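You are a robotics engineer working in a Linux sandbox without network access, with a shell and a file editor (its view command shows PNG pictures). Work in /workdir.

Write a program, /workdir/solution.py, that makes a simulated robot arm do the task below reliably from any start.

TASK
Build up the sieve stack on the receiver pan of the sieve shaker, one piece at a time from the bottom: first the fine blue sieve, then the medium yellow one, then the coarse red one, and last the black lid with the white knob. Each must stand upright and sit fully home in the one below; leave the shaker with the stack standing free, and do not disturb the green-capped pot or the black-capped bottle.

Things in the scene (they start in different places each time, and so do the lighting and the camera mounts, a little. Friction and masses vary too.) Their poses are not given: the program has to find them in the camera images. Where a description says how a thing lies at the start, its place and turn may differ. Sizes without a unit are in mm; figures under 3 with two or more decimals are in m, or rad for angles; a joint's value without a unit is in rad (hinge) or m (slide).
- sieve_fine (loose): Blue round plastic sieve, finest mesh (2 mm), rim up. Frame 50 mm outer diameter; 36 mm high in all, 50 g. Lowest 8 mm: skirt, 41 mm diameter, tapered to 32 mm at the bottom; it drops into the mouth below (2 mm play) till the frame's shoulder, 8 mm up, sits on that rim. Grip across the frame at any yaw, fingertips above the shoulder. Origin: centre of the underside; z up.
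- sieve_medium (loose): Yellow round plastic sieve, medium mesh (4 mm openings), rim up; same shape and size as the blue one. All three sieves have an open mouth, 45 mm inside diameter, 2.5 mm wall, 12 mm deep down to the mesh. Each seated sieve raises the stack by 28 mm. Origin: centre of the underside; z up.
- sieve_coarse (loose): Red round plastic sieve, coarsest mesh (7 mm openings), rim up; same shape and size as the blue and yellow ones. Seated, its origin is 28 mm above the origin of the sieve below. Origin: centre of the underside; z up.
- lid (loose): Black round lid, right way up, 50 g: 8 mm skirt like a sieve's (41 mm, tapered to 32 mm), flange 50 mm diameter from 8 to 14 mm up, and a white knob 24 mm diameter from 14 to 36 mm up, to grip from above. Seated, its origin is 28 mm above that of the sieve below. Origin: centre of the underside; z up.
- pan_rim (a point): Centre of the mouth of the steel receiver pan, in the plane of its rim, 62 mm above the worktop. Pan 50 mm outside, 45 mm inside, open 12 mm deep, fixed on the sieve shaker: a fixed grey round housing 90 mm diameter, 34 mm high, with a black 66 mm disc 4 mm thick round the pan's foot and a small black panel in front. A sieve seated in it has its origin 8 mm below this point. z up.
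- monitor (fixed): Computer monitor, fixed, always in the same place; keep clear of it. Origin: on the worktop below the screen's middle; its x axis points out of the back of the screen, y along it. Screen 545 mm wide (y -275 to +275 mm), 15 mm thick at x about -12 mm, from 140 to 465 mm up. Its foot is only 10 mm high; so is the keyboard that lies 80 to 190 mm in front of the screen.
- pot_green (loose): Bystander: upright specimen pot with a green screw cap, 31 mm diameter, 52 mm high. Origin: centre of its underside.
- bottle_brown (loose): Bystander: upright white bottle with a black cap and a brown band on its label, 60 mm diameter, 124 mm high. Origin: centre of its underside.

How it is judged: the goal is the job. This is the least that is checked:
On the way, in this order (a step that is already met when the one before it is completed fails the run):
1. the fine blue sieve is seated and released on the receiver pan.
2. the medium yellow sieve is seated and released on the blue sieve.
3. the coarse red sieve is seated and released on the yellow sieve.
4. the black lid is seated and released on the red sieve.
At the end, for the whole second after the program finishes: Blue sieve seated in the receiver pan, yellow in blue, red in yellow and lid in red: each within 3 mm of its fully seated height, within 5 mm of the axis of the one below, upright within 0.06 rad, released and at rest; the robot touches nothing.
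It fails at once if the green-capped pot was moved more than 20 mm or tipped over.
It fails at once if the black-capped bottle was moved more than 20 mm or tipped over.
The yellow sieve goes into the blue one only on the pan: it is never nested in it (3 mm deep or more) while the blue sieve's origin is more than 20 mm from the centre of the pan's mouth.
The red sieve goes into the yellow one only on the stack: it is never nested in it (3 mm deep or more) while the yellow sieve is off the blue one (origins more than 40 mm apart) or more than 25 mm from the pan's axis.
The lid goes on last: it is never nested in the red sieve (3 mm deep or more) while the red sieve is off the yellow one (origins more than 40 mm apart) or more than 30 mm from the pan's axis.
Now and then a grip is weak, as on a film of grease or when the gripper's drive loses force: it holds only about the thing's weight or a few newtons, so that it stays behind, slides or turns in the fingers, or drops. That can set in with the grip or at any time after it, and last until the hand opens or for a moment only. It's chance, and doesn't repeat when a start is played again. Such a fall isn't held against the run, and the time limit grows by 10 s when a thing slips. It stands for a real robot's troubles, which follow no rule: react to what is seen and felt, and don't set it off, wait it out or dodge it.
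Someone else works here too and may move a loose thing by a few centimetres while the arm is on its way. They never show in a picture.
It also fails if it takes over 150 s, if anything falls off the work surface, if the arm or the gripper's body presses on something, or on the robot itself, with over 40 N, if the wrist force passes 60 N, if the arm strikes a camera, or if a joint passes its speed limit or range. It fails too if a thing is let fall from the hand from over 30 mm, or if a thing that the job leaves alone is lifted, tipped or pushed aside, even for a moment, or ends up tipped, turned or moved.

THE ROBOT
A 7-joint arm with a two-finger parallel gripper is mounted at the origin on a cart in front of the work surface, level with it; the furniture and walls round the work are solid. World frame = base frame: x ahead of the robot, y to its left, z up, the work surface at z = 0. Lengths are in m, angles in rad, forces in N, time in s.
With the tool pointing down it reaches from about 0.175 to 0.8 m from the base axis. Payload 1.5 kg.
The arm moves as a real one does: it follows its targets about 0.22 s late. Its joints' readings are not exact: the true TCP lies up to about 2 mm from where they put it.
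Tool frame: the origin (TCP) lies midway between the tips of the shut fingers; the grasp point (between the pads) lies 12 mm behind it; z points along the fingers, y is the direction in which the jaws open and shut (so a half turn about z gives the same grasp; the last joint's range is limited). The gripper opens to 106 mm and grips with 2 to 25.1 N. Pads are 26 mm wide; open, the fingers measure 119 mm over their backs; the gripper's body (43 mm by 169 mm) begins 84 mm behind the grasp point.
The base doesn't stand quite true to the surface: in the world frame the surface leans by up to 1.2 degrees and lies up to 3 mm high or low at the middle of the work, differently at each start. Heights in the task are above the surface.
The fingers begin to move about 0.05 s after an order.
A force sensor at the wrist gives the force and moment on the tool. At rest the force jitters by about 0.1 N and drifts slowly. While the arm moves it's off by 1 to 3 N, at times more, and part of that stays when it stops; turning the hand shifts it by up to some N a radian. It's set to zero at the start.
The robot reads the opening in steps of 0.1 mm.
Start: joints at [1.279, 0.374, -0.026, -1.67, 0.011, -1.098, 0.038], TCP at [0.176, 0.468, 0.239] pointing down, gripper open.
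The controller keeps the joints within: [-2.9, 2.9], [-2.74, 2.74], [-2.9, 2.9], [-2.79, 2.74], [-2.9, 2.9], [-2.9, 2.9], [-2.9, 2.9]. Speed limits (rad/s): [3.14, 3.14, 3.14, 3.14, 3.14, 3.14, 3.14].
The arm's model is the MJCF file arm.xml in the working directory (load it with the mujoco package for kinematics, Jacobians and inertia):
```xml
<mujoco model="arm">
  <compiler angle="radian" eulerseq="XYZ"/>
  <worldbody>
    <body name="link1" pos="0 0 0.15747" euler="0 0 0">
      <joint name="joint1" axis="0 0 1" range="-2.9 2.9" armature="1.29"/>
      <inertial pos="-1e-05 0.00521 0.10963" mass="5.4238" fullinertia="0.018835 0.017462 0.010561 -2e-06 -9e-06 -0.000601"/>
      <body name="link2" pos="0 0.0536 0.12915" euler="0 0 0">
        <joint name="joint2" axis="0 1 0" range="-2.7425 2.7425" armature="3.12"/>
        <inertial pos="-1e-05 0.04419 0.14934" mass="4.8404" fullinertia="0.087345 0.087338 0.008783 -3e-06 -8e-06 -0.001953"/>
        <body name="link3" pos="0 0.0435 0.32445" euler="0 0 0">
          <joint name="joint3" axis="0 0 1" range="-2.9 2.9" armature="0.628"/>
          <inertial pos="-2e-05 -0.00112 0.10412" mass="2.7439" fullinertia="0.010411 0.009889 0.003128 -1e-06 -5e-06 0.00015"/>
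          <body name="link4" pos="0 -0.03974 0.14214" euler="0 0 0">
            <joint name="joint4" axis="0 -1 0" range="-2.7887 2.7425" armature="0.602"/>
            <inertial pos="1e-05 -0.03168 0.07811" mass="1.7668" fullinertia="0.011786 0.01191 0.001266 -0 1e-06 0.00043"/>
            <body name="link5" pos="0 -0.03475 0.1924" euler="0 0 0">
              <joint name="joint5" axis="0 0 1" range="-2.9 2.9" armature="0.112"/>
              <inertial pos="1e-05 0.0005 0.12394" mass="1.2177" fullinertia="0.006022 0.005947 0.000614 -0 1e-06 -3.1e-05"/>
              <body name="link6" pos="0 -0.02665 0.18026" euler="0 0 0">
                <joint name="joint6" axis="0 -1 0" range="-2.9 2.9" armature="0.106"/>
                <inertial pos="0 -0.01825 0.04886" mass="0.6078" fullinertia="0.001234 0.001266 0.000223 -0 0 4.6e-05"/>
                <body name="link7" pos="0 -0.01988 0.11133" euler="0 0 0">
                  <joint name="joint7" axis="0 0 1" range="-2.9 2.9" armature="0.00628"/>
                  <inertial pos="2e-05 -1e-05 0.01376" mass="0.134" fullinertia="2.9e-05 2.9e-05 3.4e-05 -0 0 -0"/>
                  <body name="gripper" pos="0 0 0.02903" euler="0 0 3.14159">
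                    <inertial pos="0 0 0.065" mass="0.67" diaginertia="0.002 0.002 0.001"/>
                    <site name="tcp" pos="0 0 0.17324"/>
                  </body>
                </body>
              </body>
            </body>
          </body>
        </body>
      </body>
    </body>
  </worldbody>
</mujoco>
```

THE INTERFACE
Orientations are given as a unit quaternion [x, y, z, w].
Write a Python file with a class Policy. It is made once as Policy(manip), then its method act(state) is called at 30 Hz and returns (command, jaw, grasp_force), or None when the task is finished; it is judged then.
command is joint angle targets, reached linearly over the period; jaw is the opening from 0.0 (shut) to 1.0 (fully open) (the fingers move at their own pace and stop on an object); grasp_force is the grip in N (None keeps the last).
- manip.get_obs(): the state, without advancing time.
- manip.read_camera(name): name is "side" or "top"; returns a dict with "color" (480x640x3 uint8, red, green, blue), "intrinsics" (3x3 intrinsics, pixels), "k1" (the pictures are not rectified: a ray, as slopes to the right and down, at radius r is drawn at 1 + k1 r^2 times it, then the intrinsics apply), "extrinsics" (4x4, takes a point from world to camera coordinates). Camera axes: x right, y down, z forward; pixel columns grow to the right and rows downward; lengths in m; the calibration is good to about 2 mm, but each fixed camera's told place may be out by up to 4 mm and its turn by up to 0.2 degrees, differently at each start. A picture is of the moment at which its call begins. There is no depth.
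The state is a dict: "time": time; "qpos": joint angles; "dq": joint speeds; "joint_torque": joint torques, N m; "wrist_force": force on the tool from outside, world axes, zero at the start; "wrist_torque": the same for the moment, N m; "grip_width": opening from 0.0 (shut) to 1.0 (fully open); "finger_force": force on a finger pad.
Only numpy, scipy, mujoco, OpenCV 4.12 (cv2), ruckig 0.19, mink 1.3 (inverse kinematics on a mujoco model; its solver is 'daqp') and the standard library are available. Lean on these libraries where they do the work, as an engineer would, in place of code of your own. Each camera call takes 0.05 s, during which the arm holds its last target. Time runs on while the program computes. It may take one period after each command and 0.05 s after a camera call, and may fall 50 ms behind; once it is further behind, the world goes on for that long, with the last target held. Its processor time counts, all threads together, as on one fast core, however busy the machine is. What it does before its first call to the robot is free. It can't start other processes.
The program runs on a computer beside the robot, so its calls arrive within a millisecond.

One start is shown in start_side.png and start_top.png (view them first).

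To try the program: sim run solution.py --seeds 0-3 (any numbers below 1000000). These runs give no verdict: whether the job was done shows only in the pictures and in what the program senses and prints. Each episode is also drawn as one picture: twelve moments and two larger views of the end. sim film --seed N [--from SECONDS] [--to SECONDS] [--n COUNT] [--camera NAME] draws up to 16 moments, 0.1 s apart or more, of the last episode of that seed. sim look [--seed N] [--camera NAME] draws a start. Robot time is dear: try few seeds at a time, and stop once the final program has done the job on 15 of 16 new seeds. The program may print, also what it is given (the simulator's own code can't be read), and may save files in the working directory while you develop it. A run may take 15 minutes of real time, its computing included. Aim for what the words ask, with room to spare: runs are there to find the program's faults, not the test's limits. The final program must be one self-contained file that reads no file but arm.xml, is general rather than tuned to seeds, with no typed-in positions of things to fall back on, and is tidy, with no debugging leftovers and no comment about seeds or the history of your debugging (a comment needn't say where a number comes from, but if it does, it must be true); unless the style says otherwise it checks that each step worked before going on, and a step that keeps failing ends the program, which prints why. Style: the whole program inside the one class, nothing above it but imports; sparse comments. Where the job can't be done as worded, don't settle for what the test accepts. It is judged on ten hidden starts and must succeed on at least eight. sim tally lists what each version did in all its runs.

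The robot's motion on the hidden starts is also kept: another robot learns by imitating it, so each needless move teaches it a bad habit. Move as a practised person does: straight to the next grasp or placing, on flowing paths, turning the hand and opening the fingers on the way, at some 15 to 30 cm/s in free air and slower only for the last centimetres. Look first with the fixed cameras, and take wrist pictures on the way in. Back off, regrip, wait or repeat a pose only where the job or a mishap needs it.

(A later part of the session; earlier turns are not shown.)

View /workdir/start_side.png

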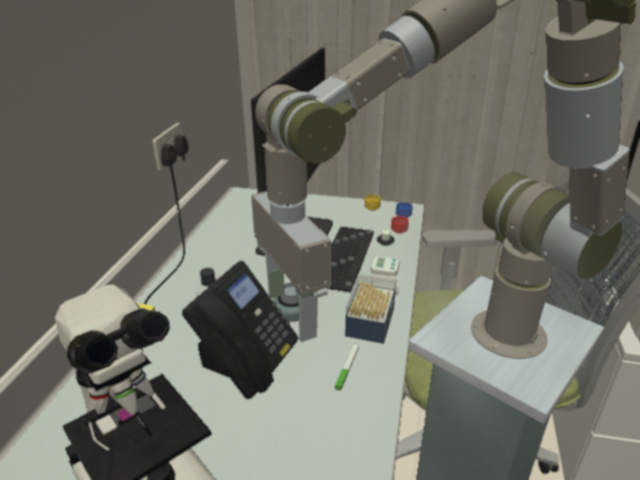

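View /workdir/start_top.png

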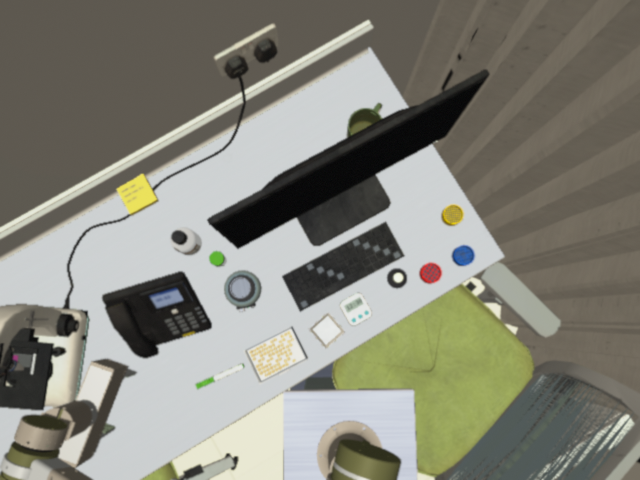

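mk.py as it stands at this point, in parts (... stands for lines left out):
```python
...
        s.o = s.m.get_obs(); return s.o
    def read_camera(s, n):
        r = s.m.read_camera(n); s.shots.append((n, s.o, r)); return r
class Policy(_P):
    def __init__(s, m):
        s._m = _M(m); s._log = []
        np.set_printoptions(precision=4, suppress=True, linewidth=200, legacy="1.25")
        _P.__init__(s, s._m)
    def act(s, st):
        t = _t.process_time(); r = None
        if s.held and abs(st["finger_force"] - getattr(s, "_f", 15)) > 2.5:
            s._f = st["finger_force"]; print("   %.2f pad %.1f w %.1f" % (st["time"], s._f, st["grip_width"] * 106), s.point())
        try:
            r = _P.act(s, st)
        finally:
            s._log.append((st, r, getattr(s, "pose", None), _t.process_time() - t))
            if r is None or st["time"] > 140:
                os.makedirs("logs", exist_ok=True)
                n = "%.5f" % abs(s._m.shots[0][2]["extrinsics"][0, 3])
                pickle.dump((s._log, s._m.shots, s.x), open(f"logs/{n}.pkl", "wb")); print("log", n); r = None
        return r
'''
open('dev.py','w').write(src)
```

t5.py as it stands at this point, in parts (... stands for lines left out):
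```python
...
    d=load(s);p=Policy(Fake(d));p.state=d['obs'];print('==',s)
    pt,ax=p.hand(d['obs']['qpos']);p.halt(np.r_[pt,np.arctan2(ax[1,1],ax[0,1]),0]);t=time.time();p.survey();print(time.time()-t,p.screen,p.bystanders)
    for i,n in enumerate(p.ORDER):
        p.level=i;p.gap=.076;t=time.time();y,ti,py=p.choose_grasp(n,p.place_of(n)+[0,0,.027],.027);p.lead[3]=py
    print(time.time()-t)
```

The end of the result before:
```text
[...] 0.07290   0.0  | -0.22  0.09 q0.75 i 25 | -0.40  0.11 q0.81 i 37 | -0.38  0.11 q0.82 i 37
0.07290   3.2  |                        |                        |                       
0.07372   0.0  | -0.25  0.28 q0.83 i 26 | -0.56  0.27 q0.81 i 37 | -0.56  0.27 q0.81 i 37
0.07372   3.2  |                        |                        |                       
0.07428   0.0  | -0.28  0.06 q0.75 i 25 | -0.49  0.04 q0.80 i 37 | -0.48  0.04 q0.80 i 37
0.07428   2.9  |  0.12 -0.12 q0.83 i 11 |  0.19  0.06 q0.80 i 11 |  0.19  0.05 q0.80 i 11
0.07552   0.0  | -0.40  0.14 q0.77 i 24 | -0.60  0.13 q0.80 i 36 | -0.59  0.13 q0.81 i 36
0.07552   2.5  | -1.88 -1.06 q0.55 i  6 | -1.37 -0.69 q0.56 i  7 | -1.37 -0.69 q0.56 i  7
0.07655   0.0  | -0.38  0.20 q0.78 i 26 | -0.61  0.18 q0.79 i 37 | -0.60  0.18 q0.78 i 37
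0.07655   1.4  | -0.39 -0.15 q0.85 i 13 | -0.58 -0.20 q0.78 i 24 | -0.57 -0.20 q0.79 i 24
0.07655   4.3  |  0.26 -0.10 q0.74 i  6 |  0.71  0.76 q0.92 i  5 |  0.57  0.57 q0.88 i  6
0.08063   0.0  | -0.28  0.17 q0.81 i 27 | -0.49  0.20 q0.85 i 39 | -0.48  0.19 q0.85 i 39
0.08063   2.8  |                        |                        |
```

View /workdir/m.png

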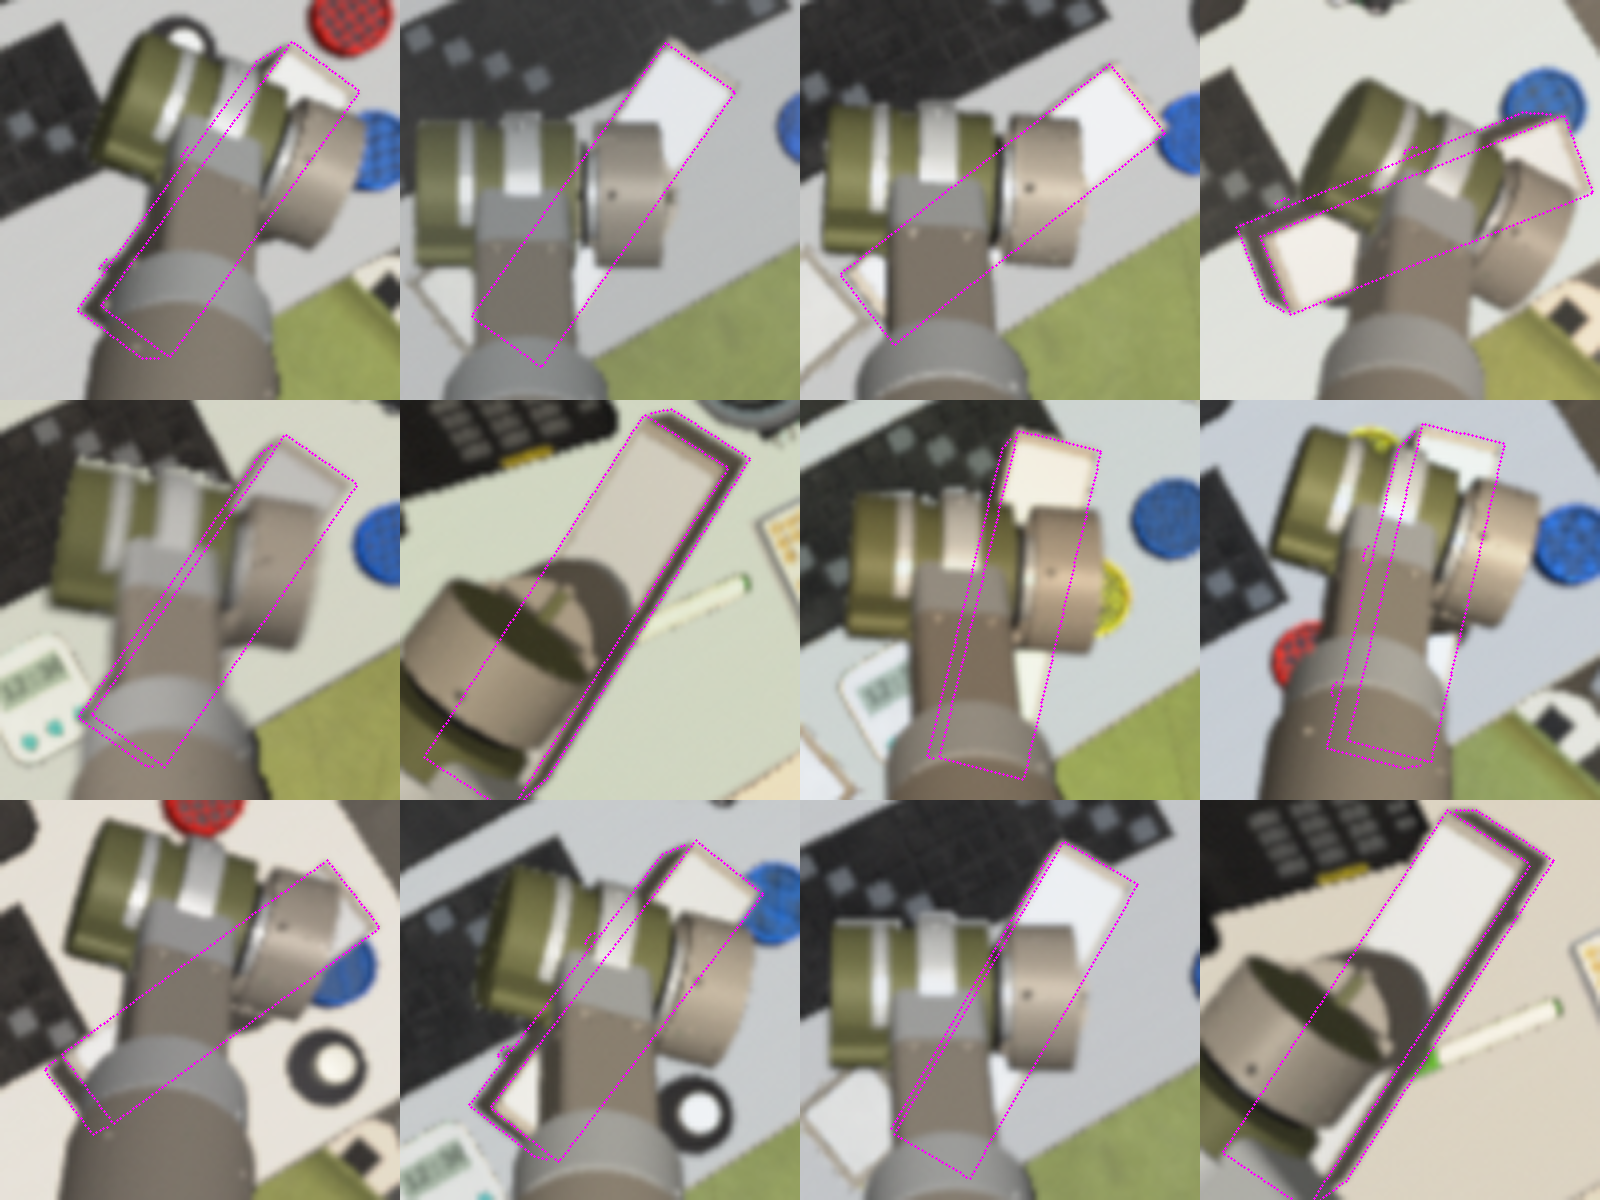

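```bash
cd /workdir; python - <<'E'
s=open('solution.py').read()
def R(a,b):
    global s
    assert a in s,a
    s=s.replace(a,b)
def between(a,b,new):
    global s
    i=s.index(a);j=s.index(b,i);s=s[:i]+new+s[j:]
R("import cv2\n","from collections import namedtuple\n\nimport cv2\n")
R('''    class Stop(''','''    # An outline's offset in pixels, the offset's information matrix, the share of the visible
    # outline that lies on edges, and a finer measure of the same.
    Fit = namedtuple("Fit", "shift info share snug")
    Grasp = namedtuple("Grasp", "pose width height set_down end_angles")

    class Stop(''')
R('''        self.held = None
        self.gap = self.OPEN
''','''        self.astray = {}
        self.held = None
        self.gap = self.OPEN
''')
between("    def run(self):","    # ---------------------------------------------------------------- planning",'''    def run(self):
        self.arm.update(self.state["qpos"])
        point, axes = self.hand(self.state["qpos"])
        self.halt(np.r_[point, np.arctan2(axes[1, 1], axes[0, 1]), 0])
        self.survey()
        setbacks = dict.fromkeys(self.ORDER, 0)
        while self.level < len(self.ORDER):
            name = self.ORDER[self.level]
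            trouble = yield from self.pick(name)
            if not trouble:
                trouble = yield from (self.turn_over(name) if self.grasp.set_down else self.place(name))
            if trouble:
                self.note(f"{name}: {trouble}")
                setbacks[name] += 1
                yield from self.let_go()
                if setbacks[name] > 5:
                    yield from self.settle()
                    raise self.Stop(f"{name} keeps failing: {trouble}")
                yield from self.recover(name)
            else:
                self.level += 1
                self.note(f"{name} is seated")

    def survey(self):
        top, side = self.shoot("top"), self.shoot("side")
        self.first = top
        self.paper = float(np.percentile(cv2.cvtColor(self.plan_view(top, 0), cv2.COLOR_RGB2GRAY), 80))
        self.sight_hand(top)
        self.sight_hand(side)
        self.screen = self.find_screen(top)
        for name in self.BYSTANDERS:
            self.bystanders[name] = self.peaks(self.likeness(top, name))[0]
        for name in ("shaker",) + self.ORDER:
            for xy in self.peaks(self.likeness(top, name)):
                self.forget(name, xy)
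                if self.track(top, name, 4):
                    break
            else:
                raise self.Stop(f"cannot find {name} in the top picture")
        for name in ("shaker",) + self.ORDER:
            self.track(side, name, 4)
        self.view_direction = np.arctan2(*(self.place_of("shaker") - side["eye"])[1::-1])
        self.map_clutter(top)

    def pick(self, name):
        """Grasp a piece, following it if it is moved. Returns what went wrong, if anything."""
        for _ in range(4):
            grasp = self.grasp = self.choose_grasp(name)
            goal = grasp.pose
            far = np.linalg.norm((goal - self.point_pose())[:2]) > .3
            self.travel(goal, .056, self.BEHIND + .006, name)
            self.route += [(self.raised(goal, .026), .11), (goal, .055)]
            for distance in (.13, 0) if far else (0,):
                if not (yield from self.approach(goal, .052, distance)):
                    return "the hand met something on the way"
                before = self.pose_of(name)[0]
                if not self.look(name):
                    self.halt(self.pose)
                    return "not seen where it was"
                change = self.pose_of(name)[0] - before
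                if np.linalg.norm(change[:2]) > (.012 if distance else .006):
                    self.note(f"{name} has moved {np.linalg.norm(change) * 1000:.0f} mm")
                    if not distance:
                        self.halt(self.pose)
                    break
                goal = self.nudge(goal, change)
            else:
                break
        else:
            return "keeps moving"

        rest = self.state["wrist_force"]
        while self.route or self.point()[2] > goal[2] + .003:
            yield from self.tick()
            if self.state["wrist_force"][2] - rest[2] > 7:
                self.halt(self.raised(self.point_pose(), .005))
                return "a finger landed on something"
        opening = self.gap
        yield from self.shut()
        if self.weak_grip() and abs(self.width() - grasp.width) < .004:
            self.note(f"{name}: weak grip, taking hold again")
            self.gap = grasp.width + .014
            yield from self.wait(.25)
            yield from self.shut()
        if abs(self.width() - grasp.width) > .004:
            self.gap = opening
            yield from self.wait(.2)
            return "the grasp missed"

        point, axes = self.hand(self.state["qpos"])
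        if name not in self.astray:
            self.centre_between_jaws(name, point, axes[:, 1])
            shot = self.shoot("side")
            self.sight_hand(shot)
            self.track(shot, name, 4)
        origin, axis = self.pose_of(name)
        self.held = {"opening": opening, "origin": (origin - point) @ axes * [1, 0, 1], "axis": axis @ axes}
        return None

    def shut(self):
        self.gap = 0
        widths = [self.width()]
        while len(widths) < 6 or (len(widths) < 30 and widths[-3] - widths[-1] > .001):
            yield from self.tick()
            widths.append(self.width())

    def place(self, name):
        """Carry the held piece to the stack and seat it. Returns what went wrong, if anything."""
        angles = np.array(self.grasp.end_angles)

        def seating_pose():
            return np.r_[self.seat(self.level) - self.axes_of(*angles) @ self.held["origin"], angles]

        goal = seating_pose()
        self.travel(goal, .04, self.grasp.height, name)
        self.route += self.insertion(goal)
        arrived = yield from self.approach(goal, .036, 0)
        if self.dropped():
            return "slipped from the hand"
        if not arrived:
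            raise self.Stop(f"{name} met something on the way to the stack")
        shot = self.shoot("side")
        self.sight_hand(shot)
        self.track(shot, "shaker", 3)
        angles[1] += self.sight_held(shot, name)
        change = seating_pose() - goal
        if np.linalg.norm(change) > .003:
            self.note(f"{name} has shifted in the fingers")
            goal = seating_pose()
            self.halt(self.pose)
            self.route = [(self.raised(goal, max(.026, self.pose[2] - goal[2])), .05)] + self.insertion(goal)
        else:
            goal = self.nudge(goal, change[:3])

        for _ in range(4):
            push = yield from self.press(goal)
            self.dbg("touch", self.point() - goal[:3], push)
            if self.dropped():
                return "slipped from the hand"
            if push is not None and abs(self.point()[2] - goal[2]) < .003:
                break
            shot = self.shoot("side")
            if self.seen_seated(shot, self.level):
                break
            self.note(f"{name} is not home yet")
            angles[1] += self.sight_held(shot, name)
            if push is not None and np.linalg.norm(push[:2]) > .6 * push[2]:
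                self.x[self.SLOT["shaker"]:][:2] += .002 * push[:2] / np.linalg.norm(push[:2])
            goal = seating_pose()
            self.route = [(self.raised(self.lead, .012), .05), (self.raised(goal, .018), .05)] + self.insertion(goal)
            yield from self.wait(.6)
        else:
            return "does not go home"

        yield from self.let_go()
        if name == self.ORDER[-1]:
            yield from self.settle()
        shot = self.shoot("side")
        self.sight_hand(shot)
        for other in self.ORDER[self.level + 1:]:
            if other not in self.astray and self.track(shot, other, 3) is False:
                self.search(shot, other)
        if self.seen_seated(shot, self.level) is False:
            return "not seen in its seat"
        self.astray.pop(name, None)
        return None

    def turn_over(self, name):
        """Roll a toppled piece towards upright and set it down where it lay."""
        origin, axis = self.pose_of(name)
        floor = np.vstack(self.solids(name, origin, axis))[:, 2].min()
        start = self.lead
        goal = np.r_[start[:3], self.grasp.end_angles]
        axes = self.axes_of(*goal[3:])
        turned = self.solids(name, axes @ self.held["origin"], axes @ self.held["axis"])
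        goal[2] = floor - min(np.vstack(turned)[:, 2].min(), -.018)
        self.route = [(self.raised(start, .035), .15), (self.raised(goal, .035), .15)] + self.insertion(goal)
        yield from self.approach(goal, .02, 0, delay=1)
        if not self.dropped():
            yield from self.press(goal)
        return "turned over after a fall"

    def insertion(self, goal):
        return [(self.raised(goal, .016), .07), (self.raised(goal, .005), .03), (self.raised(goal, -.006), .012)]

    def press(self, goal):
        """Go on down until the piece meets resistance, and return that force."""
        forces = [self.state["wrist_force"]]
        while not self.dropped() and (self.route or np.ptp(self.trail[:, 2]) > 1e-5):
            yield from self.tick()
            rest = np.median(forces, 0)
            if self.state["wrist_force"][2] - rest[2] > (2.5 if self.point()[2] < goal[2] + .014 else 5):
                self.halt(np.r_[self.pose[:2], self.point()[2], self.pose[3:]])
                yield from self.wait(.1)
                return self.state["wrist_force"] - rest
            forces = forces[-14:] + [self.state["wrist_force"]]
        self.halt(self.pose)
        yield from self.wait(.2)
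        return None

    def let_go(self):
        """Open the fingers and start straight up, unless they are clear of everything already."""
        low = self.lead[2] < self.clear_height(self.lead[None], None)[0] + self.BEHIND
        if self.held:
            self.gap = self.held["opening"]
            self.held = None
            yield from self.wait(.1)
        self.route = [(self.raised(self.lead, .055), .14)] if low else []
        while self.route:
            yield from self.tick()

    def recover(self, name):
        """Find out where the pieces are after a setback."""
        yield from self.settle()
        side = self.shoot("side")
        self.astray.pop(name, None)
        stack_stands = self.level == 0 or self.seen_seated(side, self.level - 1)
        before = self.place_of(name)
        if stack_stands and (self.track(side, name, 3) or self.search(side, name)):
            place = self.place_of(name)
            if self.stands_square(side, name) and (np.linalg.norm(place - before) < .008
                                                   or self.clutter_gap(place[:2]) > .04):
                return

        # Fold the arm back, out of both cameras' way.
        self.travel(np.r_[.27, 0, .28, -np.pi / 3, 0], 0, self.BEHIND + .006, None)
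        yield from self.settle()
        for _ in range(4):
            shots = self.shoot("top"), self.shoot("side")
            if self.take_stock(shots):
                return
            yield from self.wait(.5)
        raise self.Stop("a piece is lost from sight")

    def take_stock(self, shots):
        """Establish how far the stack stands and where every other piece lies."""
        self.level = min(self.level + 1, len(self.ORDER))
        while self.level and not self.seen_seated(shots[1], self.level - 1):
            self.level -= 1
        self.astray = {}
        for level, name in list(enumerate(self.ORDER))[self.level:]:
            if all(self.stands_square(shot, name) and self.track(shot, name, 3) for shot in shots):
                continue
            pose = self.locate(shots, name)
            if pose is None:
                self.note(f"{name} is not in sight")
                return False
            origin, axis = pose
            self.forget(name, origin[:2])
            self.note(f"{name} lies at {origin.round(3)}, {np.degrees(np.arccos(axis[2])):.0f} degrees from upright")
            upright = axis[2] > np.cos(.12)
            if upright and level == self.level and np.linalg.norm(origin - self.seat(level)) < .004:
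                self.level += 1
            elif upright and abs(origin[2] - self.worktop(origin)) < .004:
                self.track(shots[0], name, 3)
            else:
                self.astray[name] = origin, self.upright() if upright else axis
        return True

    def dbg(self, *a):
        print("   %.2f" % self.state["time"], *a)

    def width(self):
        return self.state["grip_width"] * self.OPEN

    def weak_grip(self):
        return self.state["finger_force"] < .7 * self.GRIP

    def dropped(self):
        return self.held is not None and self.width() < self.grasp.width - .014

''')
between("    def obstacles(self","    def screen_gap",'''    def obstacles(self, but):
        """Upright cylinders as (x, y, radius, top)."""
        things = [(self.place_of("shaker"), .053, .036), (self.place_of("shaker"), .025, .062 + .028 * self.level)]
        things += [(xy, *self.BYSTANDERS[name]) for name, xy in self.bystanders.items()]
        for name in self.ORDER[self.level:]:
            if name != but:
                points = np.vstack(self.solids(name, *self.pose_of(name)))
                things.append((points.mean(0), .03 if name in self.astray else .025,
                               points[:, 2].max() - self.worktop(points[0])))
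        return np.array([(*at[:2], radius, self.worktop(at) + height) for at, radius, height in things])

    def clear_height(self, points, but):
        """Height at which the hand's lowest point safely passes over each of the points."""
        things = self.obstacles(but)
        near = np.linalg.norm(points[:, None, :2] - things[:, :2], axis=-1) < things[:, 2] + .055
        return np.maximum(np.where(near, things[:, 3] + .022, -1).max(1), self.worktop(points.T) + .055)

    def clutter_gap(self, xy):
        cell = np.clip(np.round((xy - self.grid[0, 0]) / self.CELL), 0, np.array(self.clutter.shape) - 1).astype(int)
        return self.clutter[cell[..., 0], cell[..., 1]]

''')
R('''        x, y, radius, top = self.obstacles(but).T
''','''        things = self.obstacles(but)
        x, y, radius, top = things[np.linalg.norm(things[:, :2] - point[:2], axis=1) > .02].T
''')
R('''                                               (.084, .0215, 0, .0845)):''','''                                               (.084, .0215, 0, .0845), (.125, .0215, 0, .0845)):''')
between("    def choose_grasp","    # ---------------------------------------------------------------- motion",'''    def choose_grasp(self, name):
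        """The hand's heading and tilt for picking and for placing, for clearance and little turning.
        A leaning piece is taken with the jaws across its lean, and stood up by tilting the hand."""
        def crowding(gap, wanted):
            return 10 * np.maximum(1 - gap / wanted, 0) ** 2

        def awkward(at, yaw, tilt):
            bearing = np.arctan2(at[1], at[0])
            outwards = np.sin(tilt) * np.sin(bearing - yaw)
            return (crowding(self.screen_gap(at, yaw, tilt + 0 * yaw), .03) + 1.5 * np.abs(tilt) + tilt ** 2
                    + 1e3 * ((np.abs(bearing - yaw - np.pi / 2) > 2.5 - np.abs(tilt)) | (outwards > .42)
                             | (np.abs(tilt) > 1)))

        origin, axis = self.pose_of(name)
        lean = np.arccos(min(axis[2], 1)) if name in self.astray else 0
        set_down = lean > (.8 if name == "lid" else 1.9)
        if name == "lid":
            width, height = (.05, .009) if set_down else (.024, .031)
        else:
            width, height = .05, .013 if set_down else .027
        self.gap = max(width + .026, .056)
        point = origin + height * axis
        end = point if set_down else self.seat(self.level) + height * self.UP

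        steps = np.radians(np.arange(-120, 121, 6))
        tilts = np.radians(np.arange(-57, 58, 3) if lean else np.arange(-15, 16, 3))
        headings = self.lead[3] + steps
        if .1 < lean < 2.9:
            headings = np.arctan2(axis[1], axis[0]) + np.pi * np.arange(-2.5, 3)
        pick, place, tilt = np.meshgrid(headings, self.lead[3] + steps, tilts, indexing="ij", sparse=True)
        roll = np.arctan2(np.cos(pick) * axis[1] - np.sin(pick) * axis[0], axis[2]) * (lean > 0)
        end_tilt = tilt + (np.clip(roll, -1.45, 1.45) if set_down else roll)
        cost = .3 * (pick - self.lead[3]) ** 2 + .4 * (place - pick) ** 2
        cost = cost + awkward(point, pick, tilt) + awkward(end, place, end_tilt)
        cost = cost + .3 * (np.sin(pick - self.view_direction) ** 2 + np.sin(place - self.view_direction) ** 2)
        for share in (.25, .5, .75):
            yaw = pick + share * (place - pick) + 0 * tilt
            cost = cost + crowding(self.screen_gap(point + share * (end - point), yaw,
                                                   tilt + share * (end_tilt - tilt) + 0 * yaw), .02)
        for yaw, angle in [(pick, tilt)] + [(place, end_tilt)] * int(set_down):
            yaw, angle = np.broadcast_arrays(yaw, angle)
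            axes = self.axes_of(yaw, angle)
            cost = cost + crowding(self.hand_gap(point, yaw, angle, name), .018)
            for side in (-1, 1):
                finger = point + side * (self.gap / 2 + .004) * axes[..., 1]
                body = point + side * .07 * axes[..., 1] - .1 * axes[..., 2]
                cost = cost + .04 * (crowding(self.clutter_gap(finger[..., :2]), .018)
                                     + crowding(self.clutter_gap(body[..., :2]), .03) * (np.abs(angle) > .3))
        i, j, k = np.unravel_index(cost.argmin(), cost.shape)
        self.dbg("plan", name, np.degrees([pick[i, 0, 0], tilts[k], place[0, j, 0], end_tilt[i, 0, k]]).round(), "cost %.2f" % cost.min())
        if cost[i, j, k] > 20:
            raise self.Stop(f"{name} lies where the hand cannot take it")
        if not lean:
            point = point + .013 * abs(np.sin(tilts[k])) * self.UP
        return self.Grasp(np.r_[point, pick[i, 0, 0], tilts[k]], width, height + .006 * (lean > 0), set_down,
                          (place[0, j, 0], end_tilt[i, 0, k]))

    def travel(self, goal, hover, hang, but):
        """Route to `hover` above the goal: straight in plan, and pulled taut over what stands between."""
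        start = self.lead
        share = np.linspace(0, 1, 41)
        poses = start + share[:, None] * (goal - start)
        height = self.clear_height(poses, but) + hang
        height[0] = max(height[0], start[2])
        height[-1] = max(height[-1], goal[2] + hover)
        poses[:, 2] = height
        self.route = [(poses[0], .18)]
        i = 0
        while i < len(share) - 1:
            slopes = (height[i + 1:] - height[i]) / (share[i + 1:] - share[i])
            i += 1 + np.flatnonzero(slopes > slopes.max() - 1e-6)[-1]
            self.route.append((poses[i], self.CRUISE))
        self.route.append((self.raised(goal, hover), .2))

''')
R('''    def halt(self''','''    def point_pose(self):
        return np.r_[self.point(), self.pose[3:]]

    def halt(self''')
R('''        yield self.arm.q, float(np.clip(self.gap / self.OPEN, 0, 1)), self.GRIP''','''        grip = self.TIGHT_GRIP if self.held and self.held["weak"] else self.GRIP
        yield self.arm.q, self.gap / self.OPEN, grip
        if self.held and self.weak_grip():
            self.held["weak"] = True''')
R('''self.held = {"opening": opening, "origin": (origin - point) @ axes * [1, 0, 1], "axis": axis @ axes}''','''self.held = {"origin": (origin - point) @ axes * [1, 0, 1], "axis": axis @ axes,
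                     "opening": opening, "weak": False}''')
R("    GRIP = 15.\n","    GRIP = 15.\n    TIGHT_GRIP = 25.\n")
between("    def follow(self","    # ---------------------------------------------------------------- geometry",'''    def settle(self):
        while self.route or np.abs(self.pose - self.lead).max() > 1e-6:
            yield from self.tick()
        yield from self.wait(.25)

    def approach(self, goal, height, distance, delay=0):
        """Go on until the hand is `distance` short of the goal in plan or, if that is 0, `height`
        above it. Stops short and returns False on a knock or if the piece falls."""
        rest = self.state["wrist_force"]
        earliest = self.state["time"] + delay
        while self.route:
            away = self.point() - goal[:3]
            if (np.linalg.norm(away[:2]) < max(distance, .015) and (distance or away[2] < height)
                    and self.state["time"] >= earliest and (distance or np.abs(self.lead - goal)[3:].max() < .01)):
                break
            yield from self.tick()
            if self.dropped():
                self.route = []
                return False
            if np.linalg.norm(self.state["wrist_force"] - rest) > 16:
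                self.halt(self.raised(self.point_pose(), .005))
                return False
        return True

''')
R('''        return [self.solid([(r, h) for r, h in part if h >= above], origin, axis) for part in self.SHAPES[name]]''','''        parts = [[(r, h) for r, h in part if h >= above] for part in self.SHAPES[name]]
        return [self.solid(part, origin, axis) for part in parts if part]''')
R('''    def seat(self''','''    def pose_of(self, name):
        return self.astray.get(name) or (self.place_of(name), self.upright())

    def seat(self''')
R("        shift, info, _ = fit\n","")
R('''        noise = .25 * np.linalg.inv(info + 1e-3 * np.eye(2)) + (.25 if name else .3) ** 2 * np.eye(2)
        spread = jacobian @ self.cov @ jacobian.T + noise
        if shift @ np.linalg.solve(spread, shift) > 16:''','''        spread = jacobian @ self.cov @ jacobian.T + self.noise(fit)
        if fit.shift @ np.linalg.solve(spread, fit.shift) > 20:''')
R("self.x += gain @ shift","self.x += gain @ fit.shift")
R('''    def reset(self''','''    @staticmethod
    def noise(fit):
        return .25 * np.linalg.inv(fit.info + 1e-3 * np.eye(2)) + .3 ** 2 * np.eye(2)

    def reset(self''')
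between("    def look(self","    # ---------------------------------------------------------------- vision",'''    def look(self, name):
        """Check on the piece to be picked, and follow it if it was moved. False if it is gone."""
        side = self.shoot("side")
        self.sight_hand(side)
        if name in self.astray:
            fit = self.sight(side, name, *self.astray[name], 10)
            return not (fit and fit.share > .6 and np.linalg.norm(fit.shift) > 3)
        seen = self.track(side, name, 3)
        if seen:
            return True
        moved = self.search(side, name)
        top = self.shoot("top")
        found = self.track(top, name, 3) or (not moved and self.search(top, name))
        self.dbg("look", name, seen, moved, found)
        return moved or found or seen is None

    def track(self, shot, name, reach):
        """Refine a standing thing's place. True if it is seen, False if not, None if it is hidden."""
        fit = self.sight(shot, name, self.place_of(name), self.upright(), reach)
        return fit and bool(fit.share > .65) and self.fuse(shot, self.place_of(name), fit, name)

    def search(self, shot, name):
        """Look for a piece standing within some centimetres of where it was."""
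        place = self.place_of(name)
        fit = self.sight(shot, name, place, self.upright(), 26)
        if not fit or fit.share < .7 or np.linalg.eigvalsh(fit.info)[0] < 2:
            return False
        before = self.x.copy(), self.cov.copy()
        self.forget(name, place[:2] + np.linalg.solve(self.pixel_rates(shot, place)[:, :2], fit.shift))
        if self.track(shot, name, 3):
            self.dbg("search found", name, self.place_of(name) - place, fit[2])
            return True
        self.x, self.cov = before
        return False

    def stands_square(self, shot, name):
        fit = self.sight(shot, name, self.place_of(name), self.upright(), 2)
        return fit is not None and fit.share > .85 and np.linalg.norm(fit.shift) < 1.5

    def sight_hand(self, shot):
        """Correct the camera's pose from where it sees the gripper."""
        side = shot["name"] == "side"
        top_face = [shot["gripper"][0][::2]] if side else []
        fit = self.match(shot, top_face + shot["gripper"], None, self.cover(shot, shot["links"]), 6, 2)
        if fit and fit.share > .55:
            ok = self.fuse(shot, np.vstack(shot["gripper"]).mean(0), fit)
            if not ok or self.state["time"] > 6 and np.abs(fit[0]).max() > 1: self.dbg("hand", shot["name"], fit and (fit[0].round(2), round(fit[2], 2)), ok)

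    def sight_held(self, shot, name):
        """Update how the piece lies between the fingers. Returns the angle by which it has turned."""
        point, axes = shot["hand"]

        def attempt(angle):
            turn = Rotation.from_rotvec([0, angle, 0]).as_matrix()
            origin, axis = turn @ self.held["origin"], turn @ self.held["axis"]
            fit = self.sight(shot, name, point + axes @ origin, axes @ axis, 9)
            return (fit.snug - .12 * (angle != 0) if fit else -1), angle, origin, axis, fit

        best = attempt(0)
        if best[0] < .6 and name != "lid":
            best = max([best] + [attempt(angle) for angle in (-.6, -.45, -.3, -.15, .15, .3, .45, .6)],
                       key=lambda trial: trial[0])
        _, angle, origin, axis, fit = best
        self.dbg("held", angle, fit and (fit[0].round(2), round(fit[2], 2), round(fit.snug, 2)))
        if not fit or fit.share < .7:
            return 0
        rates = self.pixel_rates(shot, point + axes @ origin) @ axes[:, ::2]
        prior = np.diag(np.square([.001, .001] if np.linalg.norm(fit.shift) < 1.3 else [.003, .01]))
        origin[::2] += prior @ rates.T @ np.linalg.solve(rates @ prior @ rates.T + self.noise(fit), fit.shift)
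        self.held.update(origin=origin, axis=axis)
        return -angle

    def seen_seated(self, shot, level):
        """Whether a level's piece is seen in its seat; None if the view is blocked."""
        name, seat = self.ORDER[level], self.seat(level)
        scale = np.linalg.norm(self.pixel_rates(shot, seat)[0])
        # Against a dark background only the lid's knob shows.
        fits = [self.sight(shot, name, seat, self.upright(), 4, above)
                for above in ((.008, .02) if name == "lid" else (.008,))]
        self.dbg("seated?", name, [fit and (fit[0].round(2), round(fit[2], 2)) for fit in fits])
        verdicts = [fit.share > .6 and np.all(np.abs(fit.shift) < scale * np.array([.006, .004]))
                    for fit in fits if fit]
        return any(verdicts) if verdicts else None

    def locate(self, shots, name):
        """Origin and axis of a piece in any attitude, from both pictures; None if it is not found."""
        middle = .014 if name == "lid" else .02

        def direction(lean, heading):
            return np.array([np.sin(lean) * np.cos(heading), np.sin(lean) * np.sin(heading), np.cos(lean)])

        def attempt(centre, axis, reach):
            fits = [self.sight(shot, name, centre - middle * axis, axis, reach) for shot in shots]
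            if not all(fits):
                return 0, centre, axis
            rates = np.vstack([self.pixel_rates(shot, centre) for shot in shots])
            shifts = np.concatenate([fit.shift for fit in fits])
            step = np.linalg.lstsq(rates, shifts, rcond=None)[0]
            score = np.mean([fit.snug for fit in fits]) - .1 * np.linalg.norm(rates @ step - shifts)
            lowest = np.vstack(self.solids(name, centre + step - middle * axis, axis))[:, 2].min()
            return score * (lowest > self.worktop(centre) - .006), centre + step, axis

        places = self.peaks(self.likeness(shots[0], name))[:2]
        if name == "lid":
            places += self.peaks(self.novelty(shots[0]))
        starts = [np.r_[xy, self.worktop(xy) + .025] for xy in places] + [self.seat(self.level) + .025 * self.UP]
        axes = [self.UP, -self.UP] + [direction(lean, heading) for lean in (.5, 2.1 if name == "lid" else np.pi / 2)
                                      for heading in np.arange(0, 2 * np.pi, np.pi / 5)]
        starts.sort(key=lambda start: -max(attempt(start, axis, 9)[0] for axis in axes[::4]))
        trials = sorted((attempt(starts[0], axis, 9) for axis in axes), key=lambda trial: -trial[0])[:3]
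        for i, best in enumerate(trials):
            for angle in (.2, .2, .1, .05):
                tips = self.solid([(np.tan(angle), 1)], 0, best[2])[::8] * np.cos(angle)
                best = max([best] + [attempt(best[1], tip, 2) for tip in tips], key=lambda trial: trial[0])
            trials[i] = best
        score, centre, axis = max(trials, key=lambda trial: trial[0])
        self.dbg("locate", name, [(round(t[0], 2), t[1].round(3), t[2].round(2)) for t in trials])
        return (centre - middle * axis, axis) if score > .4 else None

''')
R('''                at = self.seat(level) if level < self.level else self.place_of(other)
                around += self.solids(other, at, self.upright())''','''                pose = (self.seat(level), self.upright()) if level < self.level else self.pose_of(other)
                around += self.solids(other, *pose)''')
R('''        return self.match(shot, self.solids(name, origin, axis, above), self.CHANNELS[name], hidden, reach)''','''        solids, channels = self.solids(name, origin, axis, above), self.CHANNELS[name]
        if name == "lid" and axis @ (shot["eye"] - origin) < .2 * np.linalg.norm(shot["eye"] - origin):
            solids, channels = solids[1:], channels[1:]
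        return self.match(shot, solids, channels, hidden, reach)''')
R('''        """Slide an outline over the picture, up to `reach` pixels. Returns the shift, its information
        matrix and the share of the visible outline that lies on edges; None if too little is visible."""''','''        """Slide an outline over the picture, up to `reach` pixels. None if too little of it is visible."""''')
R('''        return shift, info, (good & (np.abs(miss) < .8)).sum() / visible.sum()''','''        return self.Fit(shift, info, (good & (np.abs(miss) < .8)).sum() / visible.sum(),
                        (good / (1 + (miss / .4) ** 2)).sum() / visible.sum())''')
R('''    def candidates(self, shot, name):
        """The likeliest places of a thing in the top picture, best first."""''','''    def likeness(self, shot, name):
        """Map of how much each place in the top picture looks like a thing."""''')
R('''        found = []
        for _ in range(3):''','''        return score

    def novelty(self, shot):
        """Map of where something now lies that the first picture did not show."""
        now, then = self.plan_grey(shot, .025), self.plan_grey(self.first, .025)
        robot = self.cover(shot, shot["gripper"] + shot["links"]) | self.cover(
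            self.first, self.first["gripper"] + self.first["links"])
        robot = self.plan_view(dict(shot, color=cv2.dilate(robot, np.ones((25, 25), np.uint8))), .025)
        new = (np.abs(now - then) > .25) & ((now < .6) | (then < .6) & (self.clutter == 0)) & (robot == 0)
        new &= np.linalg.norm(self.grid - self.place_of("shaker")[:2], axis=-1) > .06
        return self.ring_mean(new, 0, .018)

    def peaks(self, score):
        found = []
        for _ in range(3):''')
open('solution.py','w').write(s)
m=open('mk.py').read()
m=m.replace('''        finally:
''','''            r = s._sabotage(st, r)
        finally:
''').replace("class Policy(_P):\n",'''class Policy(_P):
    _n = 0; _until = -1; _when = None; _plan = None
    def _sabotage(s, st, r):
        if not DROP or r is None: return r
        if s._plan is None:
            s._rng = np.random.default_rng(int(abs(s._m.shots[0][2]["extrinsics"][0, 3]) * 1e6) + DROP)
            s._plan = set(s._rng.choice(4, 2, replace=False).tolist())
        if s.held and s.level in s._plan and s._when is None:
            s._when = st["time"] + s._rng.uniform(.2, .9 + np.linalg.norm(s.seat(s.level) - s.point()) / .28); s._plan.discard(s.level)
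        if s._when is not None and st["time"] > s._when:
            s._when = None; s._until = st["time"] + .16; print("   %.2f TEST DROP" % st["time"], s.point())
        if st["time"] < s._until and s.held: return r[0], (s.grasp.width + .006) / .106, r[2]
        return r
''').replace("open('dev.py','w').write(src)","open('dev.py','w').write(src+'\\nDROP = %s\\n'%(sys.argv[2] if len(sys.argv)>2 else 0))")
open('mk.py','w').write(m)
E
sed -i 's/p.choose_grasp(n,p.place_of(n)+\[0,0,.027\],.027)/(0,0,p.choose_grasp(n).end_angles[0])/' t5.py; python t5.py | grep -v pot | head -24; python mk.py solution.py 1; sim run dev.py --seeds 6-9 | grep -v "is seated"
```

```text
== 0
seed 6: stopped at 0.10 s: the program stopped with an error, or used up its computing time (0.1 s)
  peaks (forces smoothed over 0.04 s; joint_speed as a share of its limit): {'wrist_N': 0.24, 'joint_speed': 0.0}
  printed:
    Traceback (most recent call last):
      File "/workdir/dev.py", line 1009, in act
        r = _P.act(s, st)
      File "/workdir/dev.py", line 76, in act
        return next(self.script, None)
      File "/workdir/dev.py", line 94, in run
        trouble = yield from self.pick(name)
                  ^^^^^^^^^^^^^^^^^^^^^^^^^^
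      File "/workdir/dev.py", line 133, in pick
        grasp = self.grasp = self.choose_grasp(name)
                             ~~~~~~~~~~~~~~~~~^^^^^^
      File "/workdir/dev.py", line 441, in choose_grasp
        cost = cost + awkward(point, pick, tilt) + awkward(end, place, end_tilt)
                      ~~~~~~~^^^^^^^^^^^^^^^^^^^
      File "/workdir/dev.py", line 417, in awkward
        return (crowding(self.screen_gap(at, yaw, tilt + 0 * yaw), .03) + 1.5 * np.abs(tilt) + tilt ** 2
                         ~~~~~~~~~~~~~~~^^^^^^^^^^^^^^^^^^^^^^^^^
      File "/workdir/dev.py", line 384, in screen_gap
        lean = np.moveaxis(np.einsum("...ij,i->...j", self.axes_of(yaw, tilt)[..., :2, :], normal), -1, 0)
                                                      ~~~~~~~~~~~~^^^^^^^^^^^
      File "/workdir/dev.py", line 490, in axes_of
        return np.stack([np.cross(jaw, along), jaw, along], -1)
               ~~~~~~~~^^^^^^^^^^^^^^^^^^^^^^^^^^^^^^^^^^^^^^^^
    ValueError: all input arrays must have the same shape
    log 0.04658
seed 7: stopped at 0.10 s: the program stopped with an error, or used up its computing time (0.1 s)
  peaks (forces smoothed over 0.04 s; joint_speed as a share of its limit): {'wrist_N': 0.05, 'joint_speed': 0.0}
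  printed:
    Traceback (most recent call last):
      File "/workdir/dev.py", line 1009, in act
        r = _P.act(s, st)
      File "/workdir/dev.py", line 76, in act
        return next(self.script, None)
      File "/workdir/dev.py", line 94, in run
        trouble = yield from self.pick(name)
                  ^^^^^^^^^^^^^^^^^^^^^^^^^^
      File "/workdir/dev.py", line 133, in pick
        grasp = self.grasp = self.choose_grasp(name)
                             ~~~~~~~~~~~~~~~~~^^^^^^
      File "/workdir/dev.py", line 441, in choose_grasp
        cost = cost + awkward(point, pick, tilt) + awkward(end, place, end_tilt)
                      ~~~~~~~^^^^^^^^^^^^^^^^^^^
      File "/workdir/dev.py", line 417, in awkward
        return (crowding(self.screen_gap(at, yaw, tilt + 0 * yaw), .03) + 1.5 * np.abs(tilt) + tilt ** 2
                         ~~~~~~~~~~~~~~~^^^^^^^^^^^^^^^^^^^^^^^^^
      File "/workdir/dev.py", line 384, in screen_gap
        lean = np.moveaxis(np.einsum("...ij,i->...j", self.axes_of(yaw, tilt)[..., :2, :], normal), -1, 0)
                                                      ~~~~~~~~~~~~^^^^^^^^^^^
      File "/workdir/dev.py", line 490, in axes_of
        return np.stack([np.cross(jaw, along), jaw, along], -1)
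               ~~~~~~~~^^^^^^^^^^^^^^^^^^^^^^^^^^^^^^^^^^^^^^^^
    ValueError: all input arrays must have the same shape
    log 0.04854
seed 8: stopped at 0.10 s: the program stopped with an error, or used up its computing time (0.1 s)
  peaks (forces smoothed over 0.04 s; joint_speed as a share of its limit): {'wrist_N': 0.05, 'joint_speed': 0.0}
  printed:
    Traceback (most recent call last):
      File "/workdir/dev.py", line 1009, in act
        r = _P.act(s, st)
      File "/workdir/dev.py", line 76, in act
        return next(self.script, None)
      File "/workdir/dev.py", line 94, in run
        trouble = yield from self.pick(name)
                  ^^^^^^^^^^^^^^^^^^^^^^^^^^
      File "/workdir/dev.py", line 133, in pick
        grasp = self.grasp = self.choose_grasp(name)
                             ~~~~~~~~~~~~~~~~~^^^^^^
      File "/workdir/dev.py", line 441, in choose_grasp
        cost = cost + awkward(point, pick, tilt) + awkward(end, place, end_tilt)
                      ~~~~~~~^^^^^^^^^^^^^^^^^^^
      File "/workdir/dev.py", line 417, in awkward
        return (crowding(self.screen_gap(at, yaw, tilt + 0 * yaw), .03) + 1.5 * np.abs(tilt) + tilt ** 2
                         ~~~~~~~~~~~~~~~^^^^^^^^^^^^^^^^^^^^^^^^^
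      File "/workdir/dev.py", line 384, in screen_gap
        lean = np.moveaxis(np.einsum("...ij,i->...j", self.axes_of(yaw, tilt)[..., :2, :], normal), -1, 0)
                                                      ~~~~~~~~~~~~^^^^^^^^^^^
      File "/workdir/dev.py", line 490, in axes_of
        return np.stack([np.cross(jaw, along), jaw, along], -1)
               ~~~~~~~~^^^^^^^^^^^^^^^^^^^^^^^^^^^^^^^^^^^^^^^^
    ValueError: all input arrays must have the same shape
    log 0.06810
seed 9: stopped at 0.10 s: the program stopped with an error, or used up its computing time (0.1 s)
  peaks (forces smoothed over 0.04 s; joint_speed as a share of its limit): {'wrist_N': 0.07, 'joint_speed': 0.0}
  printed:
    Traceback (most recent call last):
      File "/workdir/dev.py", line 1009, in act
        r = _P.act(s, st)
      File "/workdir/dev.py", line 76, in act
        return next(self.script, None)
      File "/workdir/dev.py", line 94, in run
        trouble = yield from self.pick(name)
                  ^^^^^^^^^^^^^^^^^^^^^^^^^^
      File "/workdir/dev.py", line 133, in pick
        grasp = self.grasp = self.choose_grasp(name)
                             ~~~~~~~~~~~~~~~~~^^^^^^
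      File "/workdir/dev.py", line 441, in choose_grasp
        cost = cost + awkward(point, pick, tilt) + awkward(end, place, end_tilt)
                      ~~~~~~~^^^^^^^^^^^^^^^^^^^
      File "/workdir/dev.py", line 417, in awkward
        return (crowding(self.screen_gap(at, yaw, tilt + 0 * yaw), .03) + 1.5 * np.abs(tilt) + tilt ** 2
                         ~~~~~~~~~~~~~~~^^^^^^^^^^^^^^^^^^^^^^^^^
      File "/workdir/dev.py", line 384, in screen_gap
        lean = np.moveaxis(np.einsum("...ij,i->...j", self.axes_of(yaw, tilt)[..., :2, :], normal), -1, 0)
                                                      ~~~~~~~~~~~~^^^^^^^^^^^
      File "/workdir/dev.py", line 490, in axes_of
        return np.stack([np.cross(jaw, along), jaw, along], -1)
               ~~~~~~~~^^^^^^^^^^^^^^^^^^^^^^^^^^^^^^^^^^^^^^^^
    ValueError: all input arrays must have the same shape
    log 0.07552
4 run
Traceback (most recent call last):
  File "/workdir/t5.py", line 10, in <module>
    p.level=i;p.gap=.076;t=time.time();y,ti,py=(0,0,p.choose_grasp(n).end_angles[0]);p.lead[3]=py
                                                    ~~~~~~~~~~~~~~^^^
  File "/workdir/solution.py", line 441, in choose_grasp
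    cost = cost + awkward(point, pick, tilt) + awkward(end, place, end_tilt)
                  ~~~~~~~^^^^^^^^^^^^^^^^^^^
  File "/workdir/solution.py", line 417, in awkward
    return (crowding(self.screen_gap(at, yaw, tilt + 0 * yaw), .03) + 1.5 * np.abs(tilt) + tilt ** 2
                     ~~~~~~~~~~~~~~~^^^^^^^^^^^^^^^^^^^^^^^^^
  File "/workdir/solution.py", line 384, in screen_gap
    lean = np.moveaxis(np.einsum("...ij,i->...j", self.axes_of(yaw, tilt)[..., :2, :], normal), -1, 0)
                                                  ~~~~~~~~~~~~^^^^^^^^^^^
  File "/workdir/solution.py", line 490, in axes_of
    return np.stack([np.cross(jaw, along), jaw, along], -1)
           ~~~~~~~~^^^^^^^^^^^^^^^^^^^^^^^^^^^^^^^^^^^^^^^^
ValueError: all input arrays must have the same shape
```

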